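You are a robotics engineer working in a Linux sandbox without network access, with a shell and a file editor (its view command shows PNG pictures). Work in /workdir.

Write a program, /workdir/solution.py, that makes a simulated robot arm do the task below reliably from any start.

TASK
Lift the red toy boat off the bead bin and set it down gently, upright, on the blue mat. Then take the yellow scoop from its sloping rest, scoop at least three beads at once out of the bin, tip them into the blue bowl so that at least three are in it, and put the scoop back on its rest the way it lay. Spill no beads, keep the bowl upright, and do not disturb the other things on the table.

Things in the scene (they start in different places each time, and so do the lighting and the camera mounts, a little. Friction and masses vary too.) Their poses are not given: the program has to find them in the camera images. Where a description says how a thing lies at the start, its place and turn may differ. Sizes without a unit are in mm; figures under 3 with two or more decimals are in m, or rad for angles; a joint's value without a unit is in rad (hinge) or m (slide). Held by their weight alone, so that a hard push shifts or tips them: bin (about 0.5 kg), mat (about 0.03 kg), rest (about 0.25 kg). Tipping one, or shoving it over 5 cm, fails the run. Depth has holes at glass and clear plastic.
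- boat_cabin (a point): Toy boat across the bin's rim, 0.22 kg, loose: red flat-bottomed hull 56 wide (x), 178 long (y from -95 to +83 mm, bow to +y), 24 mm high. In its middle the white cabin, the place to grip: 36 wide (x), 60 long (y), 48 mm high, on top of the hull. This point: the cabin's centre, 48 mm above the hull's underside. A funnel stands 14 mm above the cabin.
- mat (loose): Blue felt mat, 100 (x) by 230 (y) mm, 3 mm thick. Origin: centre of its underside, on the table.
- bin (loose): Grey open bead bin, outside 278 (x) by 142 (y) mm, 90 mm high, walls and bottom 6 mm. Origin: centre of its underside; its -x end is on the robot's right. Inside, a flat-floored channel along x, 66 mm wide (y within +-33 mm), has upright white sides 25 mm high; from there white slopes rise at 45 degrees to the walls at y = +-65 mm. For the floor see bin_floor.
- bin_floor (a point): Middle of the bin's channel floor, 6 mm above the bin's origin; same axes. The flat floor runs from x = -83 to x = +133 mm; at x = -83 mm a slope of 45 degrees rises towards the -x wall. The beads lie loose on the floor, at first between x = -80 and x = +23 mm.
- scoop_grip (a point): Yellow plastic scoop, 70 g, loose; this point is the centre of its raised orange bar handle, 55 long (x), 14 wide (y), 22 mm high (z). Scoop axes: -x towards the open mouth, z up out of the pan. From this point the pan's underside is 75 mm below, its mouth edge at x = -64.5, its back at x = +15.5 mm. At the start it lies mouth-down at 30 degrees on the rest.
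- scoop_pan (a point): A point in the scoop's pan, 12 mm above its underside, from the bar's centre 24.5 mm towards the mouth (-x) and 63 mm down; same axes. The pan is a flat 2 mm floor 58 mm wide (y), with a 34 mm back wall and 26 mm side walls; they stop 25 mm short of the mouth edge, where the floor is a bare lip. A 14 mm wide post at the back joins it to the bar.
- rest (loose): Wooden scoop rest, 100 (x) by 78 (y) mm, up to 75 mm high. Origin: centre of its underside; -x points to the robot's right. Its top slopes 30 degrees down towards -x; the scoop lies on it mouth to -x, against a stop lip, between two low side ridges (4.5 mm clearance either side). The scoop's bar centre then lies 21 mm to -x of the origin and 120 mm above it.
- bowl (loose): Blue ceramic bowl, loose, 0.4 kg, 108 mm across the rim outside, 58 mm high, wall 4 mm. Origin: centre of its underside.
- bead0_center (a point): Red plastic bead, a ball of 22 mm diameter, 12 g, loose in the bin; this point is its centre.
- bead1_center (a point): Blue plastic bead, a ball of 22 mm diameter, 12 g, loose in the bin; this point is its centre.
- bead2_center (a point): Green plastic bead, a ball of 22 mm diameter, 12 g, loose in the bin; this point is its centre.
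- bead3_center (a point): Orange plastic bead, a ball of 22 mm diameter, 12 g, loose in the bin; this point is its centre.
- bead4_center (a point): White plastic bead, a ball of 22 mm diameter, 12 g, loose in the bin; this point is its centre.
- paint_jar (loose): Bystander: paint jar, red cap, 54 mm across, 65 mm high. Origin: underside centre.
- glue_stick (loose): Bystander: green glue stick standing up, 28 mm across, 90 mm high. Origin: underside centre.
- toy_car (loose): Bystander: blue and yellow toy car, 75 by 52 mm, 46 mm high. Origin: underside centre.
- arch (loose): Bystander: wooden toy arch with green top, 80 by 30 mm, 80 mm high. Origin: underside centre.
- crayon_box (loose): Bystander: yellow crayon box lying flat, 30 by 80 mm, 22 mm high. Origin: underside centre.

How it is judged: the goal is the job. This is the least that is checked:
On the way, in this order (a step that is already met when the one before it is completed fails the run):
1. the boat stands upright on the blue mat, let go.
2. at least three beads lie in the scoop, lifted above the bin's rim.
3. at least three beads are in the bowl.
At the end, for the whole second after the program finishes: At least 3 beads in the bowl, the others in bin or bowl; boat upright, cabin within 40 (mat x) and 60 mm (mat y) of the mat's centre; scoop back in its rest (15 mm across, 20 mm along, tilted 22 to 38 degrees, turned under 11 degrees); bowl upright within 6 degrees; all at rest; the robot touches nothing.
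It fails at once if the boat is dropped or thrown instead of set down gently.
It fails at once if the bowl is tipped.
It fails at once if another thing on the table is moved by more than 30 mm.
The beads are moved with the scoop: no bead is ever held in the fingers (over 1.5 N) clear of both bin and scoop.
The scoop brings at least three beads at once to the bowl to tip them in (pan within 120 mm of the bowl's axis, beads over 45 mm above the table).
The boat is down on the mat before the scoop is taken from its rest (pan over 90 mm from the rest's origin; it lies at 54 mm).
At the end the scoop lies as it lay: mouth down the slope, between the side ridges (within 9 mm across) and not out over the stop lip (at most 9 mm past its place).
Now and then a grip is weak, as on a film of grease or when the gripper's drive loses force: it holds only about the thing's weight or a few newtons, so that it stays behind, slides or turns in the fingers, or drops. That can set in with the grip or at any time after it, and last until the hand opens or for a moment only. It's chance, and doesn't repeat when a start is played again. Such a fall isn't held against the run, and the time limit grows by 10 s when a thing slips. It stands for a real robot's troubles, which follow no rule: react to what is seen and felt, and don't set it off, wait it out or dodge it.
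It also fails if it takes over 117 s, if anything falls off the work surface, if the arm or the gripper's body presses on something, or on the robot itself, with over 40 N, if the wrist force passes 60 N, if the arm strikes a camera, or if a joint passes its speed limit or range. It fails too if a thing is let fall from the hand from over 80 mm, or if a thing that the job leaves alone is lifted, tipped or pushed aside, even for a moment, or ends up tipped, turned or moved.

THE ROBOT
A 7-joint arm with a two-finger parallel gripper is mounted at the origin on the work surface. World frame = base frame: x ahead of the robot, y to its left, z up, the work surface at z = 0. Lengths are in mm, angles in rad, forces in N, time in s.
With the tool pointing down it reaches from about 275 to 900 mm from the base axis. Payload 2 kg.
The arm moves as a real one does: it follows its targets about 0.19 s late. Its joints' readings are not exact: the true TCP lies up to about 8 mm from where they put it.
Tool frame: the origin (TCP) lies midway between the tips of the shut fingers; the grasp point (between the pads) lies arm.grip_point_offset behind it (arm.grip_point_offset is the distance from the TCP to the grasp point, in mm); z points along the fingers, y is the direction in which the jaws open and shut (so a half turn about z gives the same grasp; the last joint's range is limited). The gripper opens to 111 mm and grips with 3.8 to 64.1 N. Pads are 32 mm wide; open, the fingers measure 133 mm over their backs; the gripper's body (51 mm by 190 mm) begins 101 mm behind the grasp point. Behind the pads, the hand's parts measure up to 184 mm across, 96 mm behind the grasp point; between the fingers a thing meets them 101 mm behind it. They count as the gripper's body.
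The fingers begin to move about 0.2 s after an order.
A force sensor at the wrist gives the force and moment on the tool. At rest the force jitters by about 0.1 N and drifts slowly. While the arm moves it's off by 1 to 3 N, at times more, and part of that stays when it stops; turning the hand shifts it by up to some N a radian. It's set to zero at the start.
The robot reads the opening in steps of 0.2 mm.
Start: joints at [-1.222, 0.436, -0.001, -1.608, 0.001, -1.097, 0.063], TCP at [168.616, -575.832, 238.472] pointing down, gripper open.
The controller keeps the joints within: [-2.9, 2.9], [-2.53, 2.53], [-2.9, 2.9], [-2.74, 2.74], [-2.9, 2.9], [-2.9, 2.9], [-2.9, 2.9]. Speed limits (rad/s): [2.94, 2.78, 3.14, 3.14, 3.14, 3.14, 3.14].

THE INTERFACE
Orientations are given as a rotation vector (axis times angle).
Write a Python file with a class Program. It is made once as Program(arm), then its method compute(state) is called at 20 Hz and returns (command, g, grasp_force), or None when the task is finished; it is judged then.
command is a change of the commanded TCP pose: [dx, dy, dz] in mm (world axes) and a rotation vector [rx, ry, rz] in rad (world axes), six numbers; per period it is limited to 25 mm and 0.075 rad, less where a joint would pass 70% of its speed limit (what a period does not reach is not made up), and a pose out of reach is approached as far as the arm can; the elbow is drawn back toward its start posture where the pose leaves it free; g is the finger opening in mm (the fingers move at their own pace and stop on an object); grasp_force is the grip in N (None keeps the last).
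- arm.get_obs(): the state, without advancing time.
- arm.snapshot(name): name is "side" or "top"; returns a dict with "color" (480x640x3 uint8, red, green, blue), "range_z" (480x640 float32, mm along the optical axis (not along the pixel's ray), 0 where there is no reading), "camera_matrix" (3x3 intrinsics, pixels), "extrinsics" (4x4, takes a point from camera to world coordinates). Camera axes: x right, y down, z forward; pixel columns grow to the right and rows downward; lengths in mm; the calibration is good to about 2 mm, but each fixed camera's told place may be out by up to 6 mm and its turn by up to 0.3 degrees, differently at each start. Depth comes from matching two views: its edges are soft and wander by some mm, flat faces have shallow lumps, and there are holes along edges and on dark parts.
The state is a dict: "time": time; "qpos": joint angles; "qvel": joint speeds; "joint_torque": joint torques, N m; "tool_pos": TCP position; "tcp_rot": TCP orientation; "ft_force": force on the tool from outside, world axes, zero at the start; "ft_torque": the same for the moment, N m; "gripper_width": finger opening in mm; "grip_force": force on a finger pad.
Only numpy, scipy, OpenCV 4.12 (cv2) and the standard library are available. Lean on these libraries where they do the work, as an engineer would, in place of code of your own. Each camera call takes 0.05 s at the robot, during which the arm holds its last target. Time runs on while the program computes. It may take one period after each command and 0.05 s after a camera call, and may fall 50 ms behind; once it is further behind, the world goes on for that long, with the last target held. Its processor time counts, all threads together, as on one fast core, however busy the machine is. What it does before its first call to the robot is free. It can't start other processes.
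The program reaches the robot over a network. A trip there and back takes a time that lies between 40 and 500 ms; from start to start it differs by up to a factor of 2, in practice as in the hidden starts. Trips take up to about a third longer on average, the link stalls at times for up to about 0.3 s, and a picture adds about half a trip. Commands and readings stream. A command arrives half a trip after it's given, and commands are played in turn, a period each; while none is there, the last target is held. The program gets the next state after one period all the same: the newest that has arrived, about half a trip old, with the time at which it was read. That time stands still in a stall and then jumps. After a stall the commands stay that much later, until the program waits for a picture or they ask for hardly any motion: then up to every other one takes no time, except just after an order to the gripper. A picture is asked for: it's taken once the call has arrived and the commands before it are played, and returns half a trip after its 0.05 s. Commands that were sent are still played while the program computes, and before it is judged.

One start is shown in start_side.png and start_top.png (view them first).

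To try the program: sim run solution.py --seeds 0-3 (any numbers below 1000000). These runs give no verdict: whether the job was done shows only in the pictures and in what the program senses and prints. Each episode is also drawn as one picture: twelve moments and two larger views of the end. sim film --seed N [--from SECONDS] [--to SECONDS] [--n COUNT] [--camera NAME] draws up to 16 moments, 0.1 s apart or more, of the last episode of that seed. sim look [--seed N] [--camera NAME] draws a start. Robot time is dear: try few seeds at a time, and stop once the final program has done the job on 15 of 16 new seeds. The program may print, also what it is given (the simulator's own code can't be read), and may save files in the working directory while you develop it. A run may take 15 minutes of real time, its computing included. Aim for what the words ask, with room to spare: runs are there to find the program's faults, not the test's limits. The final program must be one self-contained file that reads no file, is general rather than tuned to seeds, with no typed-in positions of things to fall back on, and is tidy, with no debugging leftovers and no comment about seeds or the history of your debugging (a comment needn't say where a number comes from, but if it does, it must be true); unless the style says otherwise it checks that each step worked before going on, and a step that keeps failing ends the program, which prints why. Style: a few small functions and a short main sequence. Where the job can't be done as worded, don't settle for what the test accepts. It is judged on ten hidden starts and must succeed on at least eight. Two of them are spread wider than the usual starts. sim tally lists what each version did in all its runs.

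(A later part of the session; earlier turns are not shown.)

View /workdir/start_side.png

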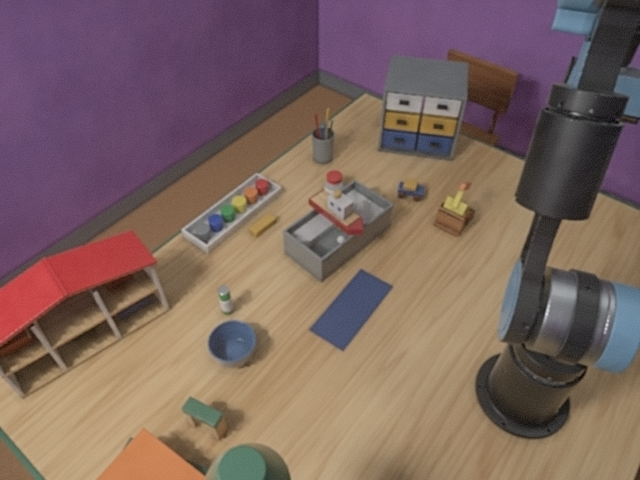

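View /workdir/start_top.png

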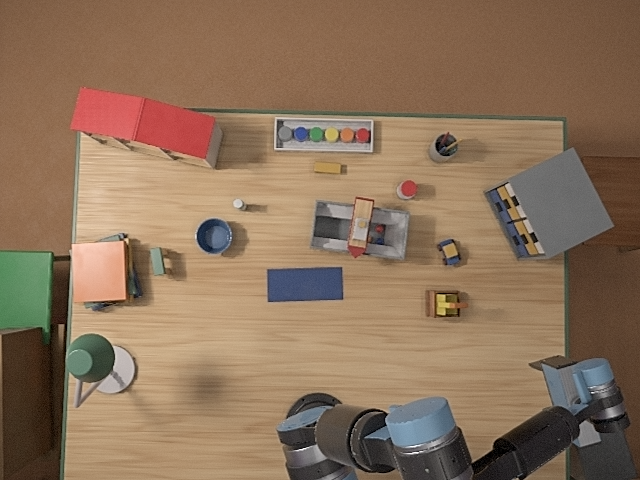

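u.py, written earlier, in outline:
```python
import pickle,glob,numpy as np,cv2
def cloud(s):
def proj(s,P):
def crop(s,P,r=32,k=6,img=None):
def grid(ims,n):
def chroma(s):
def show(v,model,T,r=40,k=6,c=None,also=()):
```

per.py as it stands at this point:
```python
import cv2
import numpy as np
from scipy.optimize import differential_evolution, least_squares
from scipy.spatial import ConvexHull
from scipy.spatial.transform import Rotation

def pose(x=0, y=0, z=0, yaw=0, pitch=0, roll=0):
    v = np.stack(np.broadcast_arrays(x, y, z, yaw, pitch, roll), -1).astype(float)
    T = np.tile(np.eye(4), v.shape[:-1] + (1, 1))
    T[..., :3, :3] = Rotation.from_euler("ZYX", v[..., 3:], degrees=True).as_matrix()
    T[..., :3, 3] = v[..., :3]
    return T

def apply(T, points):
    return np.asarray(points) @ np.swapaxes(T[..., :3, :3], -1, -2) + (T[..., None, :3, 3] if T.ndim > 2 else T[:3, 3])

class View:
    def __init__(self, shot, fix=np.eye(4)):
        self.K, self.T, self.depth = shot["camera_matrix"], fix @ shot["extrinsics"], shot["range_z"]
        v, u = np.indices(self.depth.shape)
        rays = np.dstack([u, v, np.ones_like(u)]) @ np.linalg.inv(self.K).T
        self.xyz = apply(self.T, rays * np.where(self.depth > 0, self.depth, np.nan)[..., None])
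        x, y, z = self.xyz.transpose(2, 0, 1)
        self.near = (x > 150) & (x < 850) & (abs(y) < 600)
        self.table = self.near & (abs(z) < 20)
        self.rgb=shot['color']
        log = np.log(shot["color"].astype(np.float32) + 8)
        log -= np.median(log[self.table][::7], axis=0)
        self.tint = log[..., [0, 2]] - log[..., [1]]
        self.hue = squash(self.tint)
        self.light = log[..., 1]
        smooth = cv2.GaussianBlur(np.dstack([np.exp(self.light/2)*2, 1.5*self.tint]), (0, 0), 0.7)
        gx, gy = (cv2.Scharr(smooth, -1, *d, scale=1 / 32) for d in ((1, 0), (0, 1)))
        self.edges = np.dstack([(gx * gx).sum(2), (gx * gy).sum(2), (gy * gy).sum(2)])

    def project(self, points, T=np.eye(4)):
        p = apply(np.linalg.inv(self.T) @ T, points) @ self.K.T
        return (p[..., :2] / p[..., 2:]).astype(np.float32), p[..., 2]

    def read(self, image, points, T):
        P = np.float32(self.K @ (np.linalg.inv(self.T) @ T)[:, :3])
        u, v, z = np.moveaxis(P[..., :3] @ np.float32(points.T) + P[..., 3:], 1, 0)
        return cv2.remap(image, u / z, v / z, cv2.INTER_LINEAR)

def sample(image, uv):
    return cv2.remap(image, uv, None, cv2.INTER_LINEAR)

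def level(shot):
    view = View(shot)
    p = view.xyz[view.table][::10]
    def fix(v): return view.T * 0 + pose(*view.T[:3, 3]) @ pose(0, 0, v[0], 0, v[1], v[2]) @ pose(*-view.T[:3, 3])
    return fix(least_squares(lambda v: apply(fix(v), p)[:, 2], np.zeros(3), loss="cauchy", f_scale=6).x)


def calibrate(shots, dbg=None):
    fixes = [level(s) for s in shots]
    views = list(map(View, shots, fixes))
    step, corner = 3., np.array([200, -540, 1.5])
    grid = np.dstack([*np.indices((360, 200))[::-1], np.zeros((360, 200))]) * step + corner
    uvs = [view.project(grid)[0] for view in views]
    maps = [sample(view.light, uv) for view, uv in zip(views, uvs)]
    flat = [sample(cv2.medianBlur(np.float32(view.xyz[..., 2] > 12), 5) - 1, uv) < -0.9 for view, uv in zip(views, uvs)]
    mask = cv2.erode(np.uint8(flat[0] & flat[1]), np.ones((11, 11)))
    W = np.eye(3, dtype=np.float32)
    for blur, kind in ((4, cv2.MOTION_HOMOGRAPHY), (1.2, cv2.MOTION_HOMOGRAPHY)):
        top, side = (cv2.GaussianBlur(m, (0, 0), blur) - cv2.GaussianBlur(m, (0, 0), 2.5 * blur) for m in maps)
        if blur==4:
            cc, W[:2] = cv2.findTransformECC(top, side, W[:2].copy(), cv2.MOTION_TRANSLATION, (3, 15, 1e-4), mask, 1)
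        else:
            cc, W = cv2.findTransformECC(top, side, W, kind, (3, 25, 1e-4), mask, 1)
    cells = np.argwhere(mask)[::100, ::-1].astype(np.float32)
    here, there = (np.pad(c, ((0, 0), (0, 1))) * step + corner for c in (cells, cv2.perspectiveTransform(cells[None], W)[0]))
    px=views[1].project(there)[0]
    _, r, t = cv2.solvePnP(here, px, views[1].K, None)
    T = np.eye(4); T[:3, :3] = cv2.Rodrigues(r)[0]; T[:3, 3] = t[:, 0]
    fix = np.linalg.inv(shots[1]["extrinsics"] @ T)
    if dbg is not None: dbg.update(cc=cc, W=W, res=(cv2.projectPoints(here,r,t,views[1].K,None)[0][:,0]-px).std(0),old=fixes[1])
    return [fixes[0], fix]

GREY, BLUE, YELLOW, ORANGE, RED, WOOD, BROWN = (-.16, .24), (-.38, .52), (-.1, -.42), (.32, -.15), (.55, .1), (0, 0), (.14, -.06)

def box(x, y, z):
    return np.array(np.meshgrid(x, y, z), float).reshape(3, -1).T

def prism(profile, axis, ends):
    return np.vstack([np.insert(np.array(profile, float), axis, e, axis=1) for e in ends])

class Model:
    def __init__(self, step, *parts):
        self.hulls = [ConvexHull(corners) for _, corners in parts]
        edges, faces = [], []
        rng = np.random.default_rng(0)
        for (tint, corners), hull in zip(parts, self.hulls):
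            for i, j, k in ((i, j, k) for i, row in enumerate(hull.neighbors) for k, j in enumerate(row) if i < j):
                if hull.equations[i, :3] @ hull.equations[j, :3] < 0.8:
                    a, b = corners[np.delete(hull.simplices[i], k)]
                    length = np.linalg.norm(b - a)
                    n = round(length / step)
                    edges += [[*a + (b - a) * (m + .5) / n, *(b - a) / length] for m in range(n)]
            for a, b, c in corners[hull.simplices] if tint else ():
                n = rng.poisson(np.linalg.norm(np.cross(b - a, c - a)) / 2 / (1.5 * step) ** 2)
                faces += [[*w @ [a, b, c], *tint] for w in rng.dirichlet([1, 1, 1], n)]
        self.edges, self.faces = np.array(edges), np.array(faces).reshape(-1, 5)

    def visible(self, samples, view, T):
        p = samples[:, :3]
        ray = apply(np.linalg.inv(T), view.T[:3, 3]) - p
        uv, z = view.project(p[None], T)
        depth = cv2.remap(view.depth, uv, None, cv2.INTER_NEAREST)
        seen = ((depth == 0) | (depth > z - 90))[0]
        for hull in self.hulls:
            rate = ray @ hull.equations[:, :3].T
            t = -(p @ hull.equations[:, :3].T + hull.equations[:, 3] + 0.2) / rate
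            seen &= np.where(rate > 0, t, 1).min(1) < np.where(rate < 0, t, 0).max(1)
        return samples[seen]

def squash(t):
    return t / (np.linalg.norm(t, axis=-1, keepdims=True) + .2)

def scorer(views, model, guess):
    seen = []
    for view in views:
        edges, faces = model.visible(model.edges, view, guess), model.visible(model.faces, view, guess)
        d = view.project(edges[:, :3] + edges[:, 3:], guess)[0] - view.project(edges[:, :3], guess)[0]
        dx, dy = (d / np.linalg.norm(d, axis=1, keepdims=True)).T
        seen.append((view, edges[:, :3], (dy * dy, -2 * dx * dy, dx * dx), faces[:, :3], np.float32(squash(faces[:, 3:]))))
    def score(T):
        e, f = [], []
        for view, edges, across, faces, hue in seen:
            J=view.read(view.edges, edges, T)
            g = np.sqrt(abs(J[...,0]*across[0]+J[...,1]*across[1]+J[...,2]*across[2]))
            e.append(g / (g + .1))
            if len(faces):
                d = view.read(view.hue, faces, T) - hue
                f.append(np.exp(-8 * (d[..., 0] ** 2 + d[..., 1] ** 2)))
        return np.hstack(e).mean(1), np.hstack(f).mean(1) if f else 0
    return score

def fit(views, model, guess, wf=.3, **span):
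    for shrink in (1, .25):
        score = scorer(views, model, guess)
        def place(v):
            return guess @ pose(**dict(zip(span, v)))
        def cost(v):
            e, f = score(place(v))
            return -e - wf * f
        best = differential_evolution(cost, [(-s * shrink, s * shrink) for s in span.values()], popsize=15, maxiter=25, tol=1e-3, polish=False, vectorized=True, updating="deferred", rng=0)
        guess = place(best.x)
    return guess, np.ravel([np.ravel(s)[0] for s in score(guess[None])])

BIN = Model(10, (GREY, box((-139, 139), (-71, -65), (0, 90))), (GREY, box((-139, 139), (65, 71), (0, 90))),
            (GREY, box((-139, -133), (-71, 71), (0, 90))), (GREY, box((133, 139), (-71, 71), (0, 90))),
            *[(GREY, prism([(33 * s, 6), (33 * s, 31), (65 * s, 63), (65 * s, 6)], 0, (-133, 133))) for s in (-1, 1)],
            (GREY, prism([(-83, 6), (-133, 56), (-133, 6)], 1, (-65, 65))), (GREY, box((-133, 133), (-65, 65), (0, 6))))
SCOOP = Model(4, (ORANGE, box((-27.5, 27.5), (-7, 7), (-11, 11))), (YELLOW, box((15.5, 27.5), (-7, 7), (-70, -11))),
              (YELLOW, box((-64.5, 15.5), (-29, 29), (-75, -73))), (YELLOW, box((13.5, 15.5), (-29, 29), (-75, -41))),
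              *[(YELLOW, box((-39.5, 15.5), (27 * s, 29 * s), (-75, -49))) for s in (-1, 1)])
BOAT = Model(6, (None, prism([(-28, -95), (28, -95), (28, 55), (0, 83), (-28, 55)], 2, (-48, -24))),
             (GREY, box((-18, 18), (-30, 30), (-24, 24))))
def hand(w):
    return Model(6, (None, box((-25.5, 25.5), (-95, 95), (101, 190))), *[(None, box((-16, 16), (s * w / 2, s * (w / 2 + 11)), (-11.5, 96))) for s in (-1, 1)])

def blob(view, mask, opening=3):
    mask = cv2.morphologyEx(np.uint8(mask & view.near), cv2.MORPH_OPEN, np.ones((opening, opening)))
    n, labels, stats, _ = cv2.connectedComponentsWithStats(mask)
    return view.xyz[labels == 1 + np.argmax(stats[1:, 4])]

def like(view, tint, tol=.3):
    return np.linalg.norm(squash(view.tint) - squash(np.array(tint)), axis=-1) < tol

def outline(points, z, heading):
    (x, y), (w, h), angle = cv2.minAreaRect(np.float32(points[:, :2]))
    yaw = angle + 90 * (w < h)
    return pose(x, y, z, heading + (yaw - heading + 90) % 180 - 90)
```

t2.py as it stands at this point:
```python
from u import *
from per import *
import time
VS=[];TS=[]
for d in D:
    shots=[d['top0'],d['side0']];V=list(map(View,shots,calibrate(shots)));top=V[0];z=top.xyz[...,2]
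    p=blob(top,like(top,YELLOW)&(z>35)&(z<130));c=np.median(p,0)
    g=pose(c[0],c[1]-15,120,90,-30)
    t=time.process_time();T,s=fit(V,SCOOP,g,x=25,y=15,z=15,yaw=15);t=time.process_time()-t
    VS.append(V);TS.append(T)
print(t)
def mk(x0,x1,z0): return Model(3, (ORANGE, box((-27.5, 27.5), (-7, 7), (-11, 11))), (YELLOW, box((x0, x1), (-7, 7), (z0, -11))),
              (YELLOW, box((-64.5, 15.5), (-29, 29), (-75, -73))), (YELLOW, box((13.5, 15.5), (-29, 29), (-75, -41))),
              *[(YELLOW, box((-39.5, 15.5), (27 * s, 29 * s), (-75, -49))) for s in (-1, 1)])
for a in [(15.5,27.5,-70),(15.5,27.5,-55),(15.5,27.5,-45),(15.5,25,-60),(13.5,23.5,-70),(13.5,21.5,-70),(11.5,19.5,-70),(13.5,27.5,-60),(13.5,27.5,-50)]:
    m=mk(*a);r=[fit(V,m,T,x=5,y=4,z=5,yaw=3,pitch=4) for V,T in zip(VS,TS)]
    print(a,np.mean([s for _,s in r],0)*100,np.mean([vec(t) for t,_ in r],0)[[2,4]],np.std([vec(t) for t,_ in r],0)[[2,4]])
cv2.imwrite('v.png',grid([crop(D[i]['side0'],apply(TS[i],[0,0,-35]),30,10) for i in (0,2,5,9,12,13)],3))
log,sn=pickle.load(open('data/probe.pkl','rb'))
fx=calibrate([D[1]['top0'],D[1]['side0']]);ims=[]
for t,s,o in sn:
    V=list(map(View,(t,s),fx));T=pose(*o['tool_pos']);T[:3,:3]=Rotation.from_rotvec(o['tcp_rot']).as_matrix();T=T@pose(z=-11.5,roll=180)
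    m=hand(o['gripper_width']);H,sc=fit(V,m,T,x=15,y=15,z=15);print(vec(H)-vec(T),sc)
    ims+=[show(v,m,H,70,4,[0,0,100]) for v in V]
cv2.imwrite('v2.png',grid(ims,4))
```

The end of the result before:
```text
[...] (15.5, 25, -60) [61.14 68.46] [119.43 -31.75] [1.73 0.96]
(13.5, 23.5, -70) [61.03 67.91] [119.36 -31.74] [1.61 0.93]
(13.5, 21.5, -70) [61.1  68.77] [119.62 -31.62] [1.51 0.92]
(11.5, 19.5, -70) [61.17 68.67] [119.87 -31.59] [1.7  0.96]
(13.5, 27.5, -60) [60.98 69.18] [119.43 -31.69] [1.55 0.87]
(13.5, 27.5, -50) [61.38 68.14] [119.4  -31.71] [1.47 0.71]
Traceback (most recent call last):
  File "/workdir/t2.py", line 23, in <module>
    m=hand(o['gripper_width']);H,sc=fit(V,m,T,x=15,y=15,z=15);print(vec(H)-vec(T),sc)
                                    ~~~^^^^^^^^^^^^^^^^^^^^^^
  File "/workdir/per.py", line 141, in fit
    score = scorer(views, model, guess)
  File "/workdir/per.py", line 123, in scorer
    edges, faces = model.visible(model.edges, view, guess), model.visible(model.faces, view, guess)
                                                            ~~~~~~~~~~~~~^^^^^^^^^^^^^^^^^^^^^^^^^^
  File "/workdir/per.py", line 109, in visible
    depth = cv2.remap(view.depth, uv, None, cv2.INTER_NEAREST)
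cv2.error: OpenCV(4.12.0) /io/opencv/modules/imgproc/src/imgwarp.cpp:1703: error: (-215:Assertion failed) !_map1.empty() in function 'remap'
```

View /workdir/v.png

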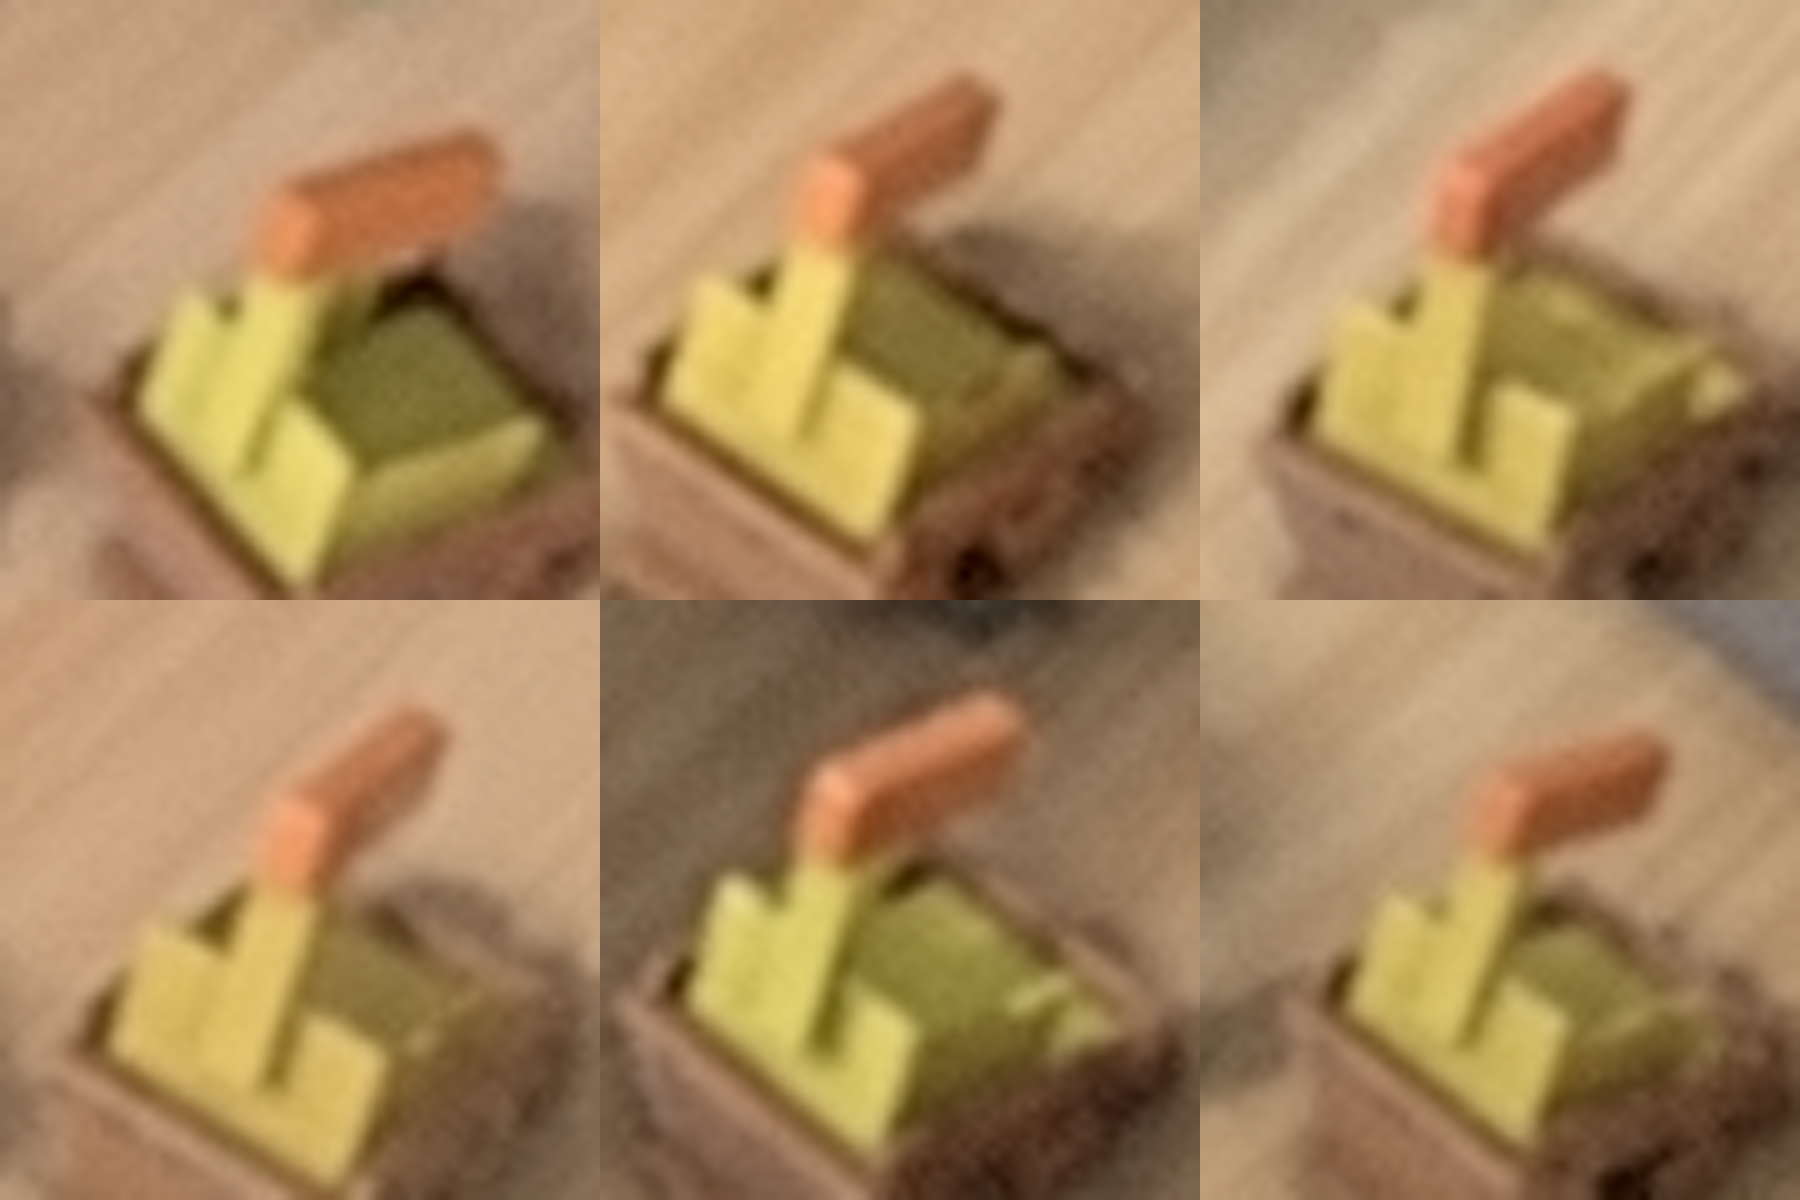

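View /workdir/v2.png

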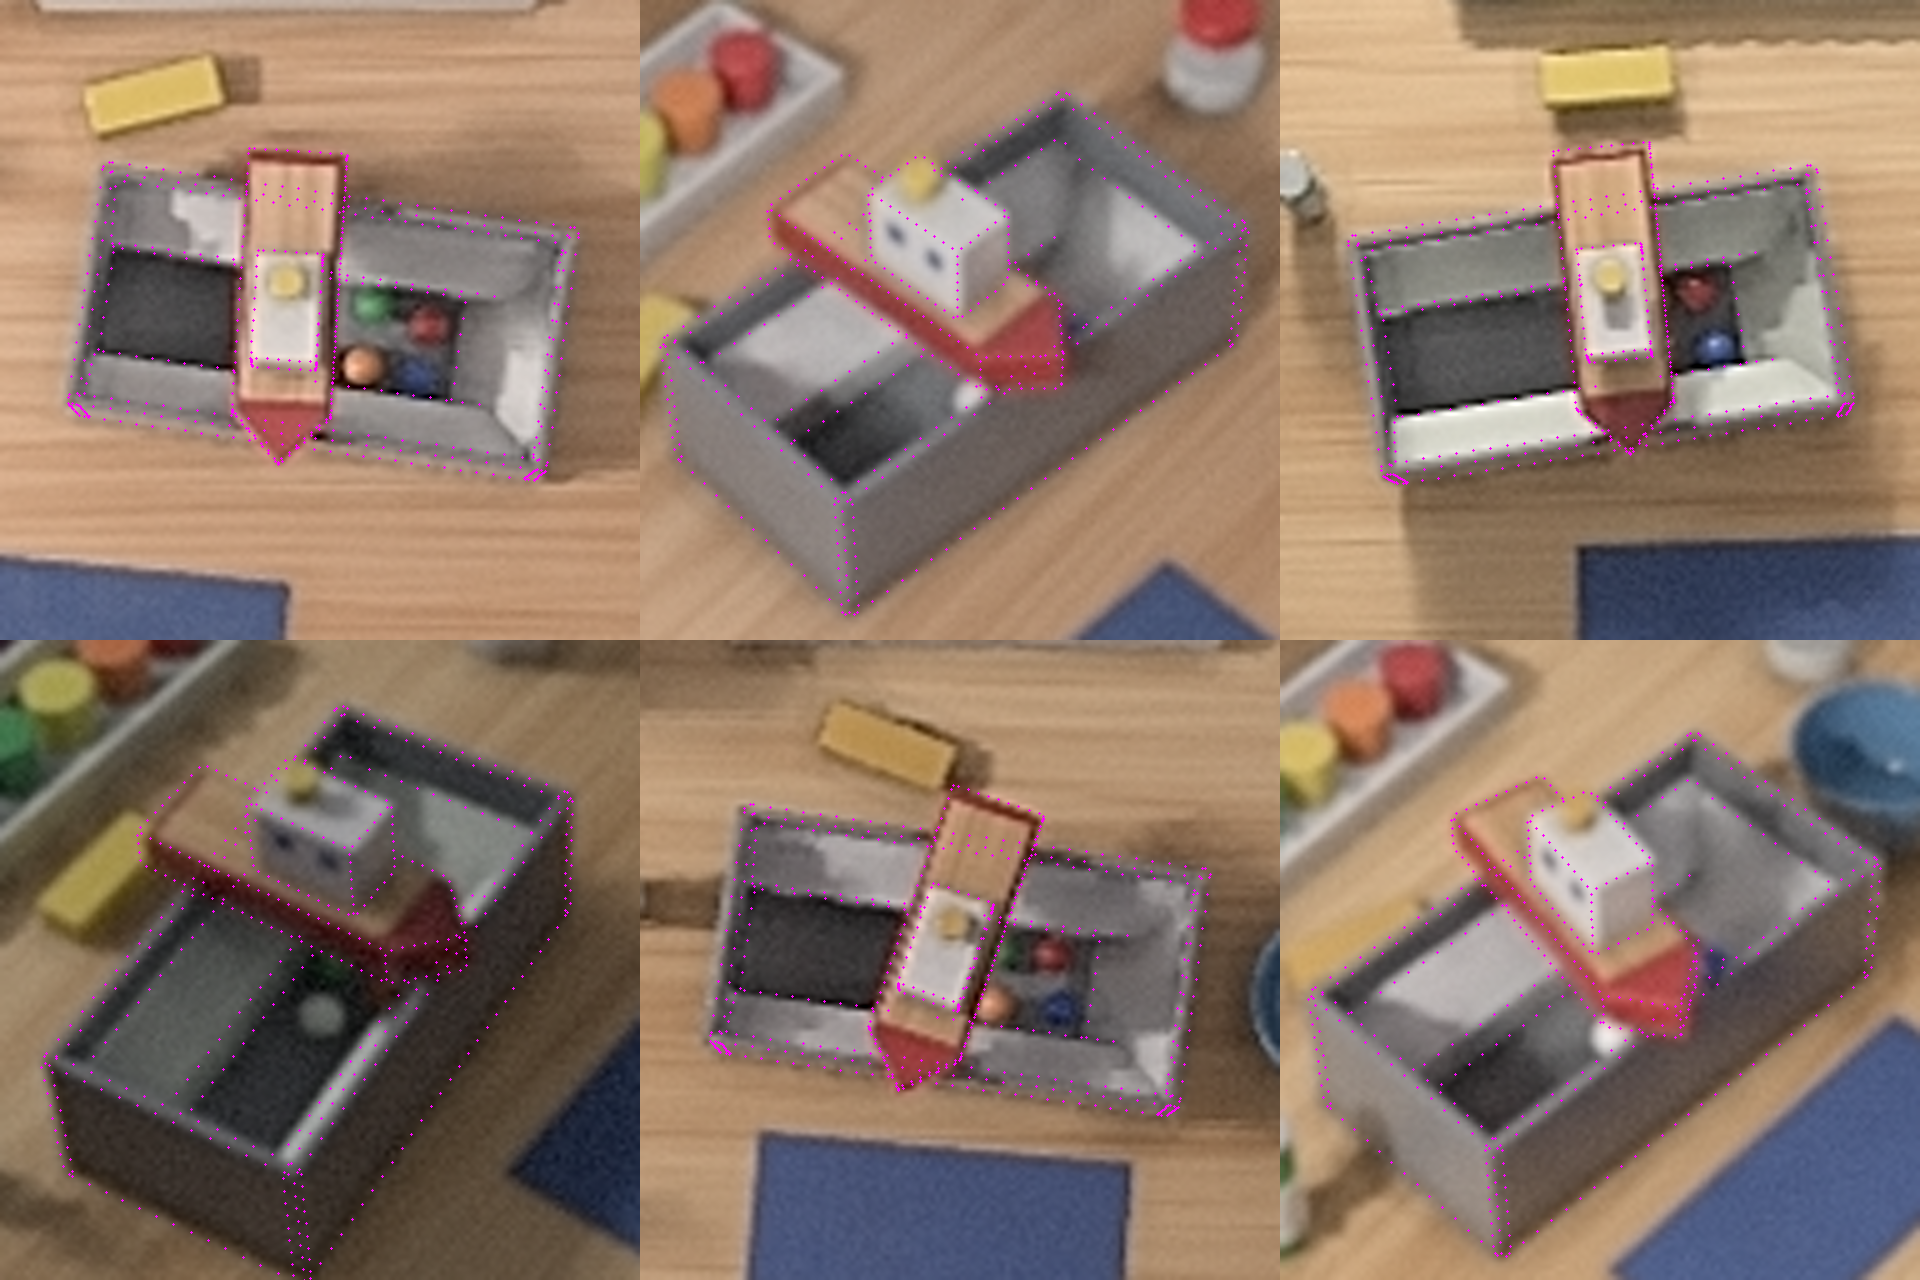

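```bash
cd /workdir; python3 - <<'E'
s=open('per.py').read()
s=s.replace("        p = samples[:, :3]\n","        if not len(samples): return samples\n        p = samples[:, :3]\n")
open('per.py','w').write(s)
s=open('t2.py').read()
s=s.replace("def mk(x0,x1,z0)","def mk(x0,x1,z0,x2,x3)").replace("box((x0, x1), (-7, 7), (z0, -11))","prism([(x0,z0),(x1,z0),(x2,-11),(x3,-11)],1,(-7,7))")
import re
s=re.sub(r"for a in \[.*\]:","for a in [(12,20,-57,12,20),(12,20,-57,17,25),(12,20,-57,19.5,27.5),(12,20,-50,19.5,27.5),(15,23,-57,15,23),(10,18,-57,19.5,27.5),(10,20,-57,17.5,27.5)]:",s)
open('t2.py','w').write(s)
E
python3 t2.py
```

View /workdir/v2.png

```text
0.16855292999999882
(12, 20, -57, 12, 20) [61.66 68.84] [119.87 -31.67] [1.66 0.96]
(12, 20, -57, 17, 25) [61.62 68.57] [119.83 -31.87] [1.39 0.73]
(12, 20, -57, 19.5, 27.5) [61.39 69.04] [119.7  -31.76] [1.59 0.65]
(12, 20, -50, 19.5, 27.5) [61.45 67.46] [119.59 -31.97] [1.46 0.71]
(15, 23, -57, 15, 23) [61.59 68.98] [119.67 -31.83] [1.48 0.85]
(10, 18, -57, 19.5, 27.5) [61.38 68.98] [119.63 -31.75] [1.53 0.64]
(10, 20, -57, 17.5, 27.5) [61.43 69.41] [119.69 -32.01] [1.51 0.77]
[-0.47 -4.67 12.85  0.    0.    0.  ] [0.61 0.  ]
[-0.77  7.13 15.31  0.    0.    0.  ] [0.59 0.  ]
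[-2.53 11.91 12.53  0.    0.    0.  ] [0.59 0.  ]
[-3.89 -0.69 10.9   0.    0.    0.  ] [0.55 0.  ]
[-3.43  8.64 13.6   0.    0.    0.  ] [0.57 0.  ]
```

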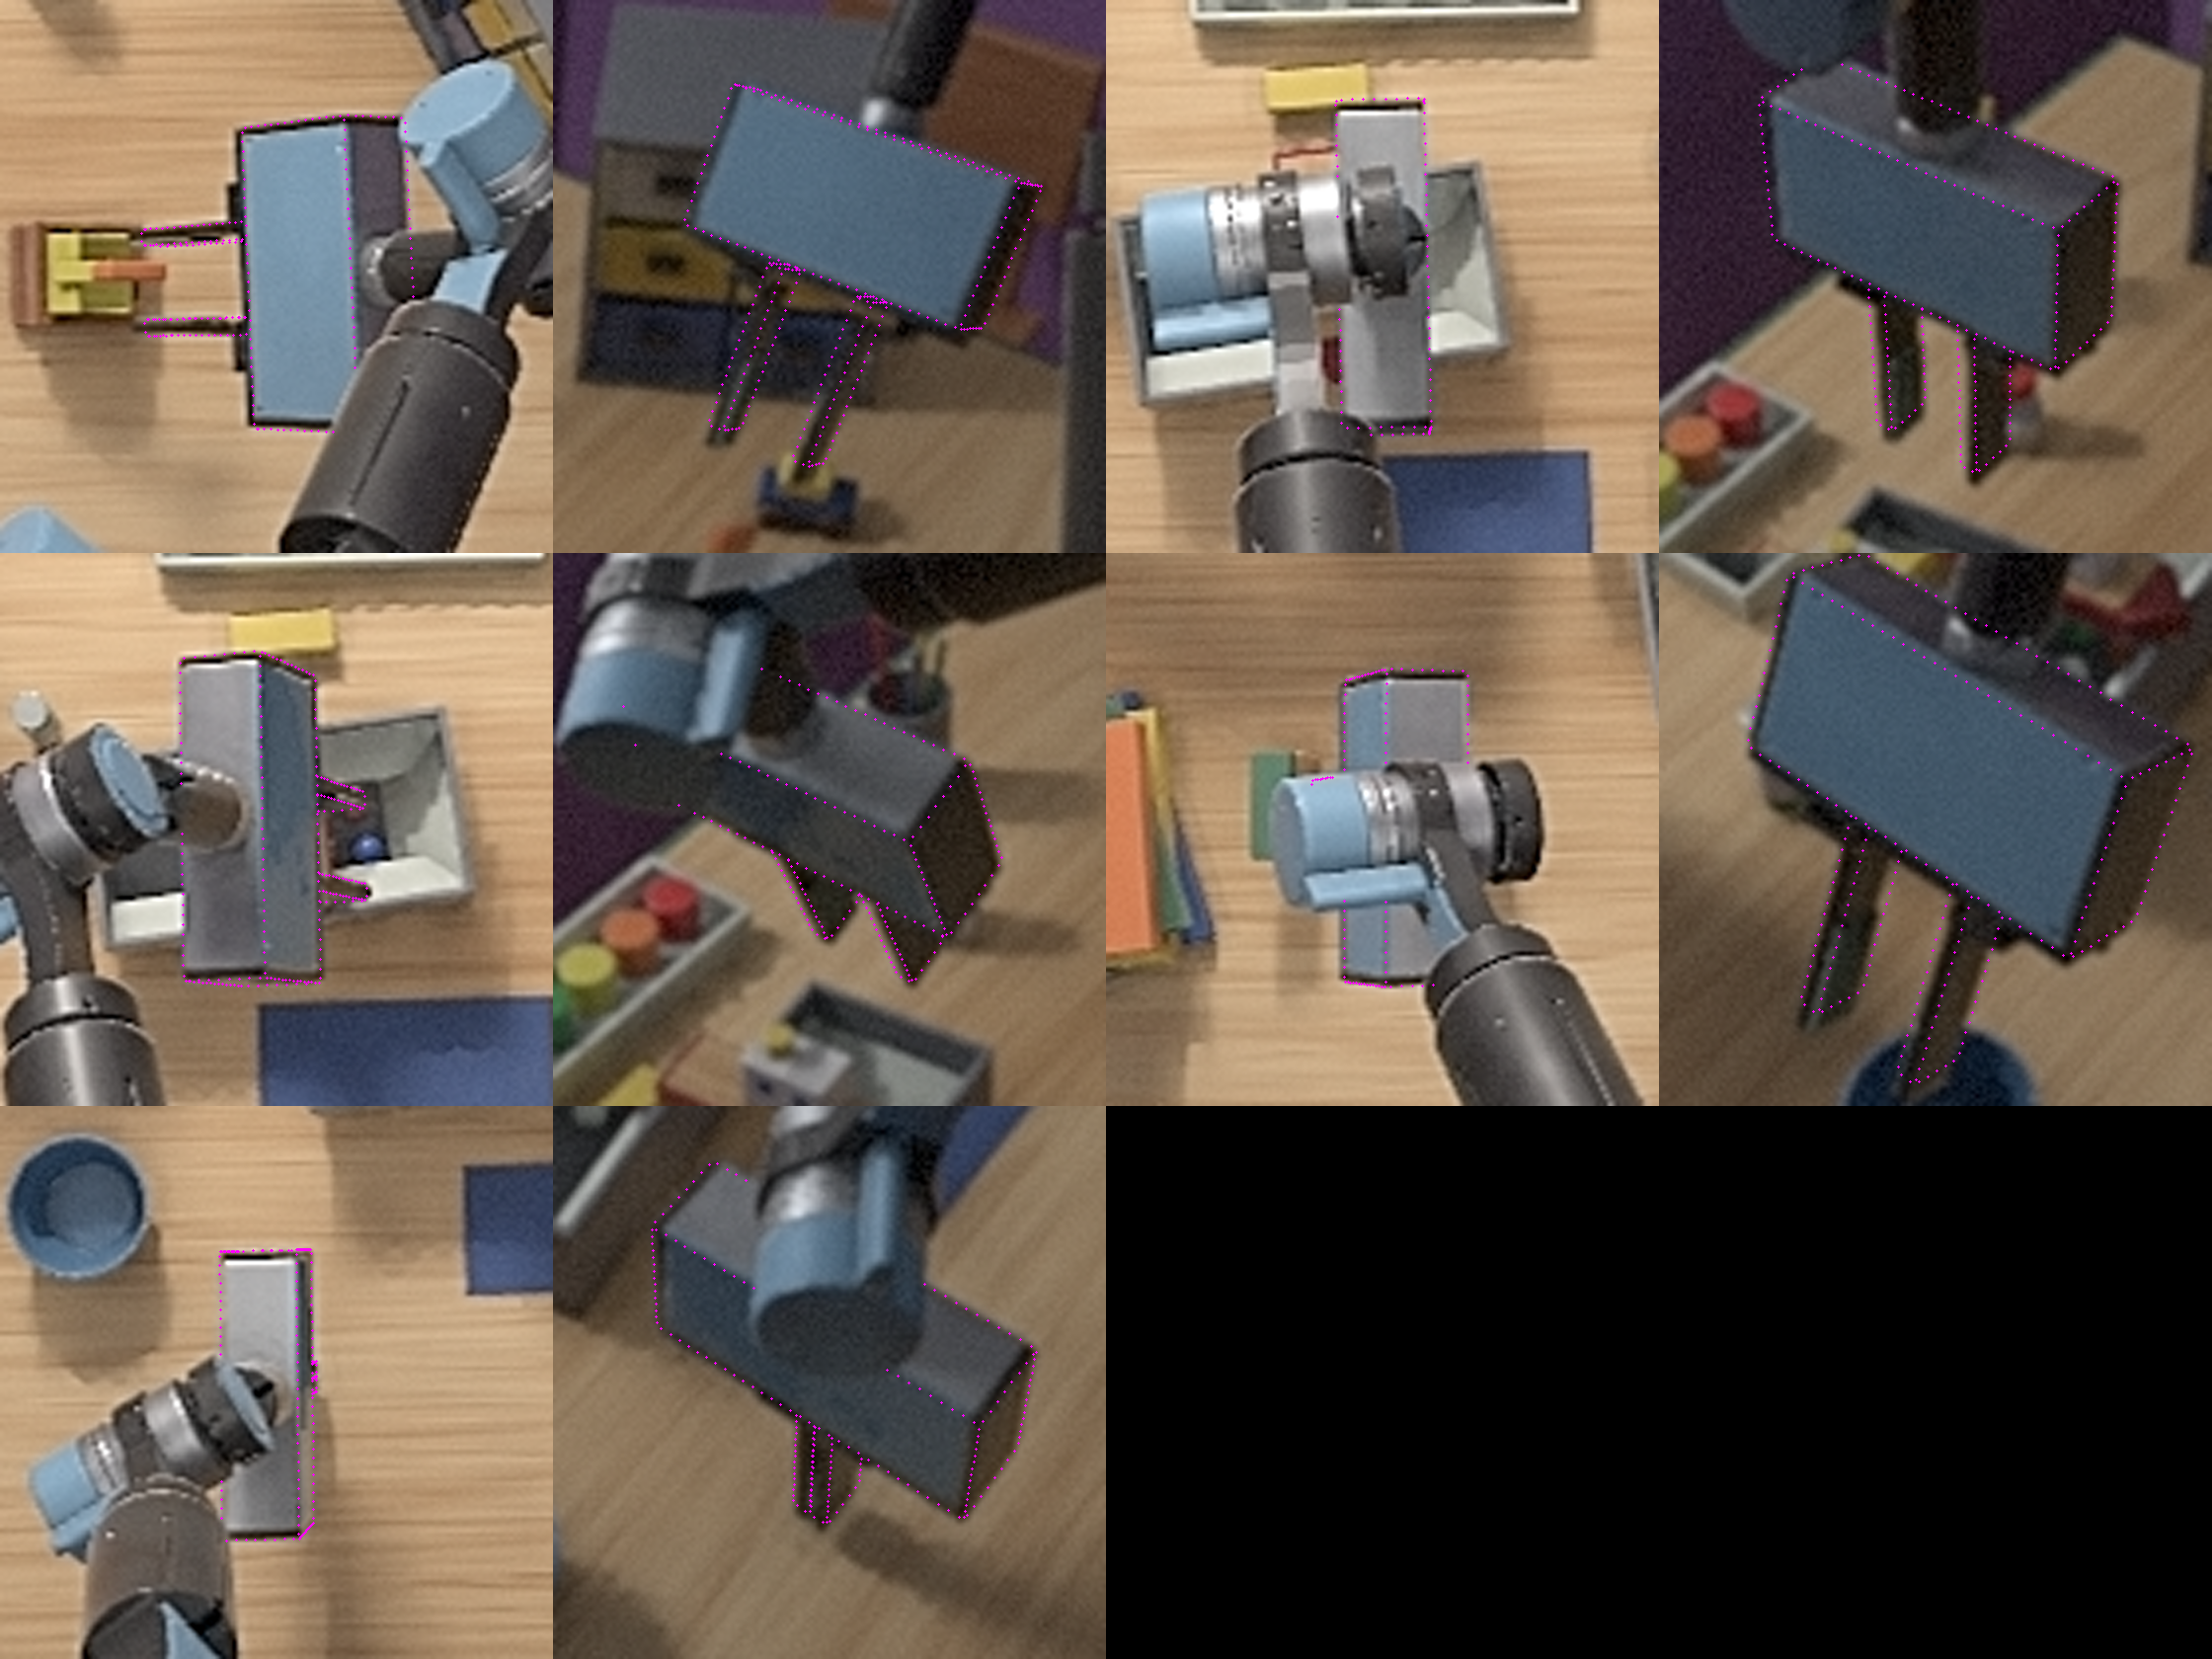

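```bash
cd /workdir; cat > t3.py <<'E'
from u import *
from per import *
log,sn=pickle.load(open('data/probe.pkl','rb'))
fx=calibrate([D[1]['top0'],D[1]['side0']]);S=[]
for t,s,o in sn:
    V=list(map(View,(t,s),fx));T=pose(*o['tool_pos']);T[:3,:3]=Rotation.from_rotvec(o['tcp_rot']).as_matrix();T=T@pose(z=-11.5,roll=180)
    S.append((V,T,o['gripper_width']))
def mk(p,w):
    hx,hy,z0,z1,t0,t1,fw,i1=p
    return Model(6,(None,box((-hx,hx),(-hy,hy),(z0,z1))),*[(None,prism([(s*w/2,-11.5),(s*(w/2+t0),-11.5),(s*(w/2+t1),96),(s*(w/2+i1),96)],0,(-fw,fw))) for s in(-1,1)])
p=np.array([25.5,95,110,201,7,11,16,0])
for it in range(4):
    H=[fit(V,mk(p,w),T,x=12,y=12,z=12) for V,T,w in S];print(p,[(vec(h[0])-vec(s[1]))[:3] for h,s in zip(H,S)],np.mean([h[1][0] for h in H]))
    off=pose(*np.array(np.meshgrid([-1,0,1],[-1,0,1],[-2,-1,0,1,2])).reshape(3,-1))
    for k in range(8):
        c=[]
        for dd in (-3,-2,-1,0,1,2,3):
            q=p.copy();q[k]+=dd;c.append(np.mean([scorer(V,mk(q,w),h[0])(h[0]@off)[0].max() for (V,T,w),h in zip(S,H)]))
        if it==3:print(k,np.array(c)*100)
        p[k]+=np.argmax(c)-3
cv2.imwrite('v2.png',grid([show(v,mk(p,w),h[0],64,5,[0,0,90]) for (V,T,w),h in zip(S[:4],H) for v in V],3))
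E
python3 t3.py
```

View /workdir/v2.png

```text
[ 25.5  95.  110.  201.    7.   11.   16.    0. ] [array([-0.54,  0.21,  2.78]), array([-1.72,  6.77,  4.35]), array([-2.49,  8.89,  4.74]), array([-4.43,  3.55,  4.17]), array([-2.93,  8.68,  2.55])] 0.5896279573440552
[ 25.5  93.  107.  202.    8.    8.   15.    3. ] [array([-2.08,  1.66,  3.27]), array([-1.02,  6.47,  3.65]), array([-2.79,  8.76,  4.05]), array([-5.62,  4.19,  5.38]), array([-2.86,  8.52,  3.62])] 0.6027886629104614
[ 25.5  93.  107.  202.   10.    9.   15.    6. ] [array([-0.52,  1.29,  2.94]), array([-0.3 ,  6.3 ,  3.42]), array([-1.13,  7.91,  3.85]), array([-4.96,  4.52,  5.11]), array([-2.82,  8.23,  3.35])] 0.6063194870948792
[ 25.5  94.  107.  203.   10.    9.   15.    9. ] [array([-0.2 ,  1.79,  2.56]), array([-0.18,  6.38,  2.85]), array([-1.54,  8.43,  4.08]), array([-4.22,  5.01,  3.6 ]), array([-3.07,  8.49,  2.35])] 0.6075877189636231
0 [59.56 60.34 60.75 60.77 60.2  59.35 57.92]
1 [60.   60.29 60.63 60.77 60.49 59.71 58.52]
2 [60.48 60.62 60.74 60.77 60.7  60.67 60.64]
3 [60.49 60.66 60.71 60.77 60.77 60.59 60.38]
4 [60.48 60.59 60.75 60.77 60.66 60.47 60.22]
5 [60.76 60.76 60.75 60.77 60.74 60.59 60.46]
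6 [59.99 60.31 60.59 60.77 60.71 60.63 60.41]
7 [60.76 60.76 60.75 60.77 60.74 60.59 60.46]
```

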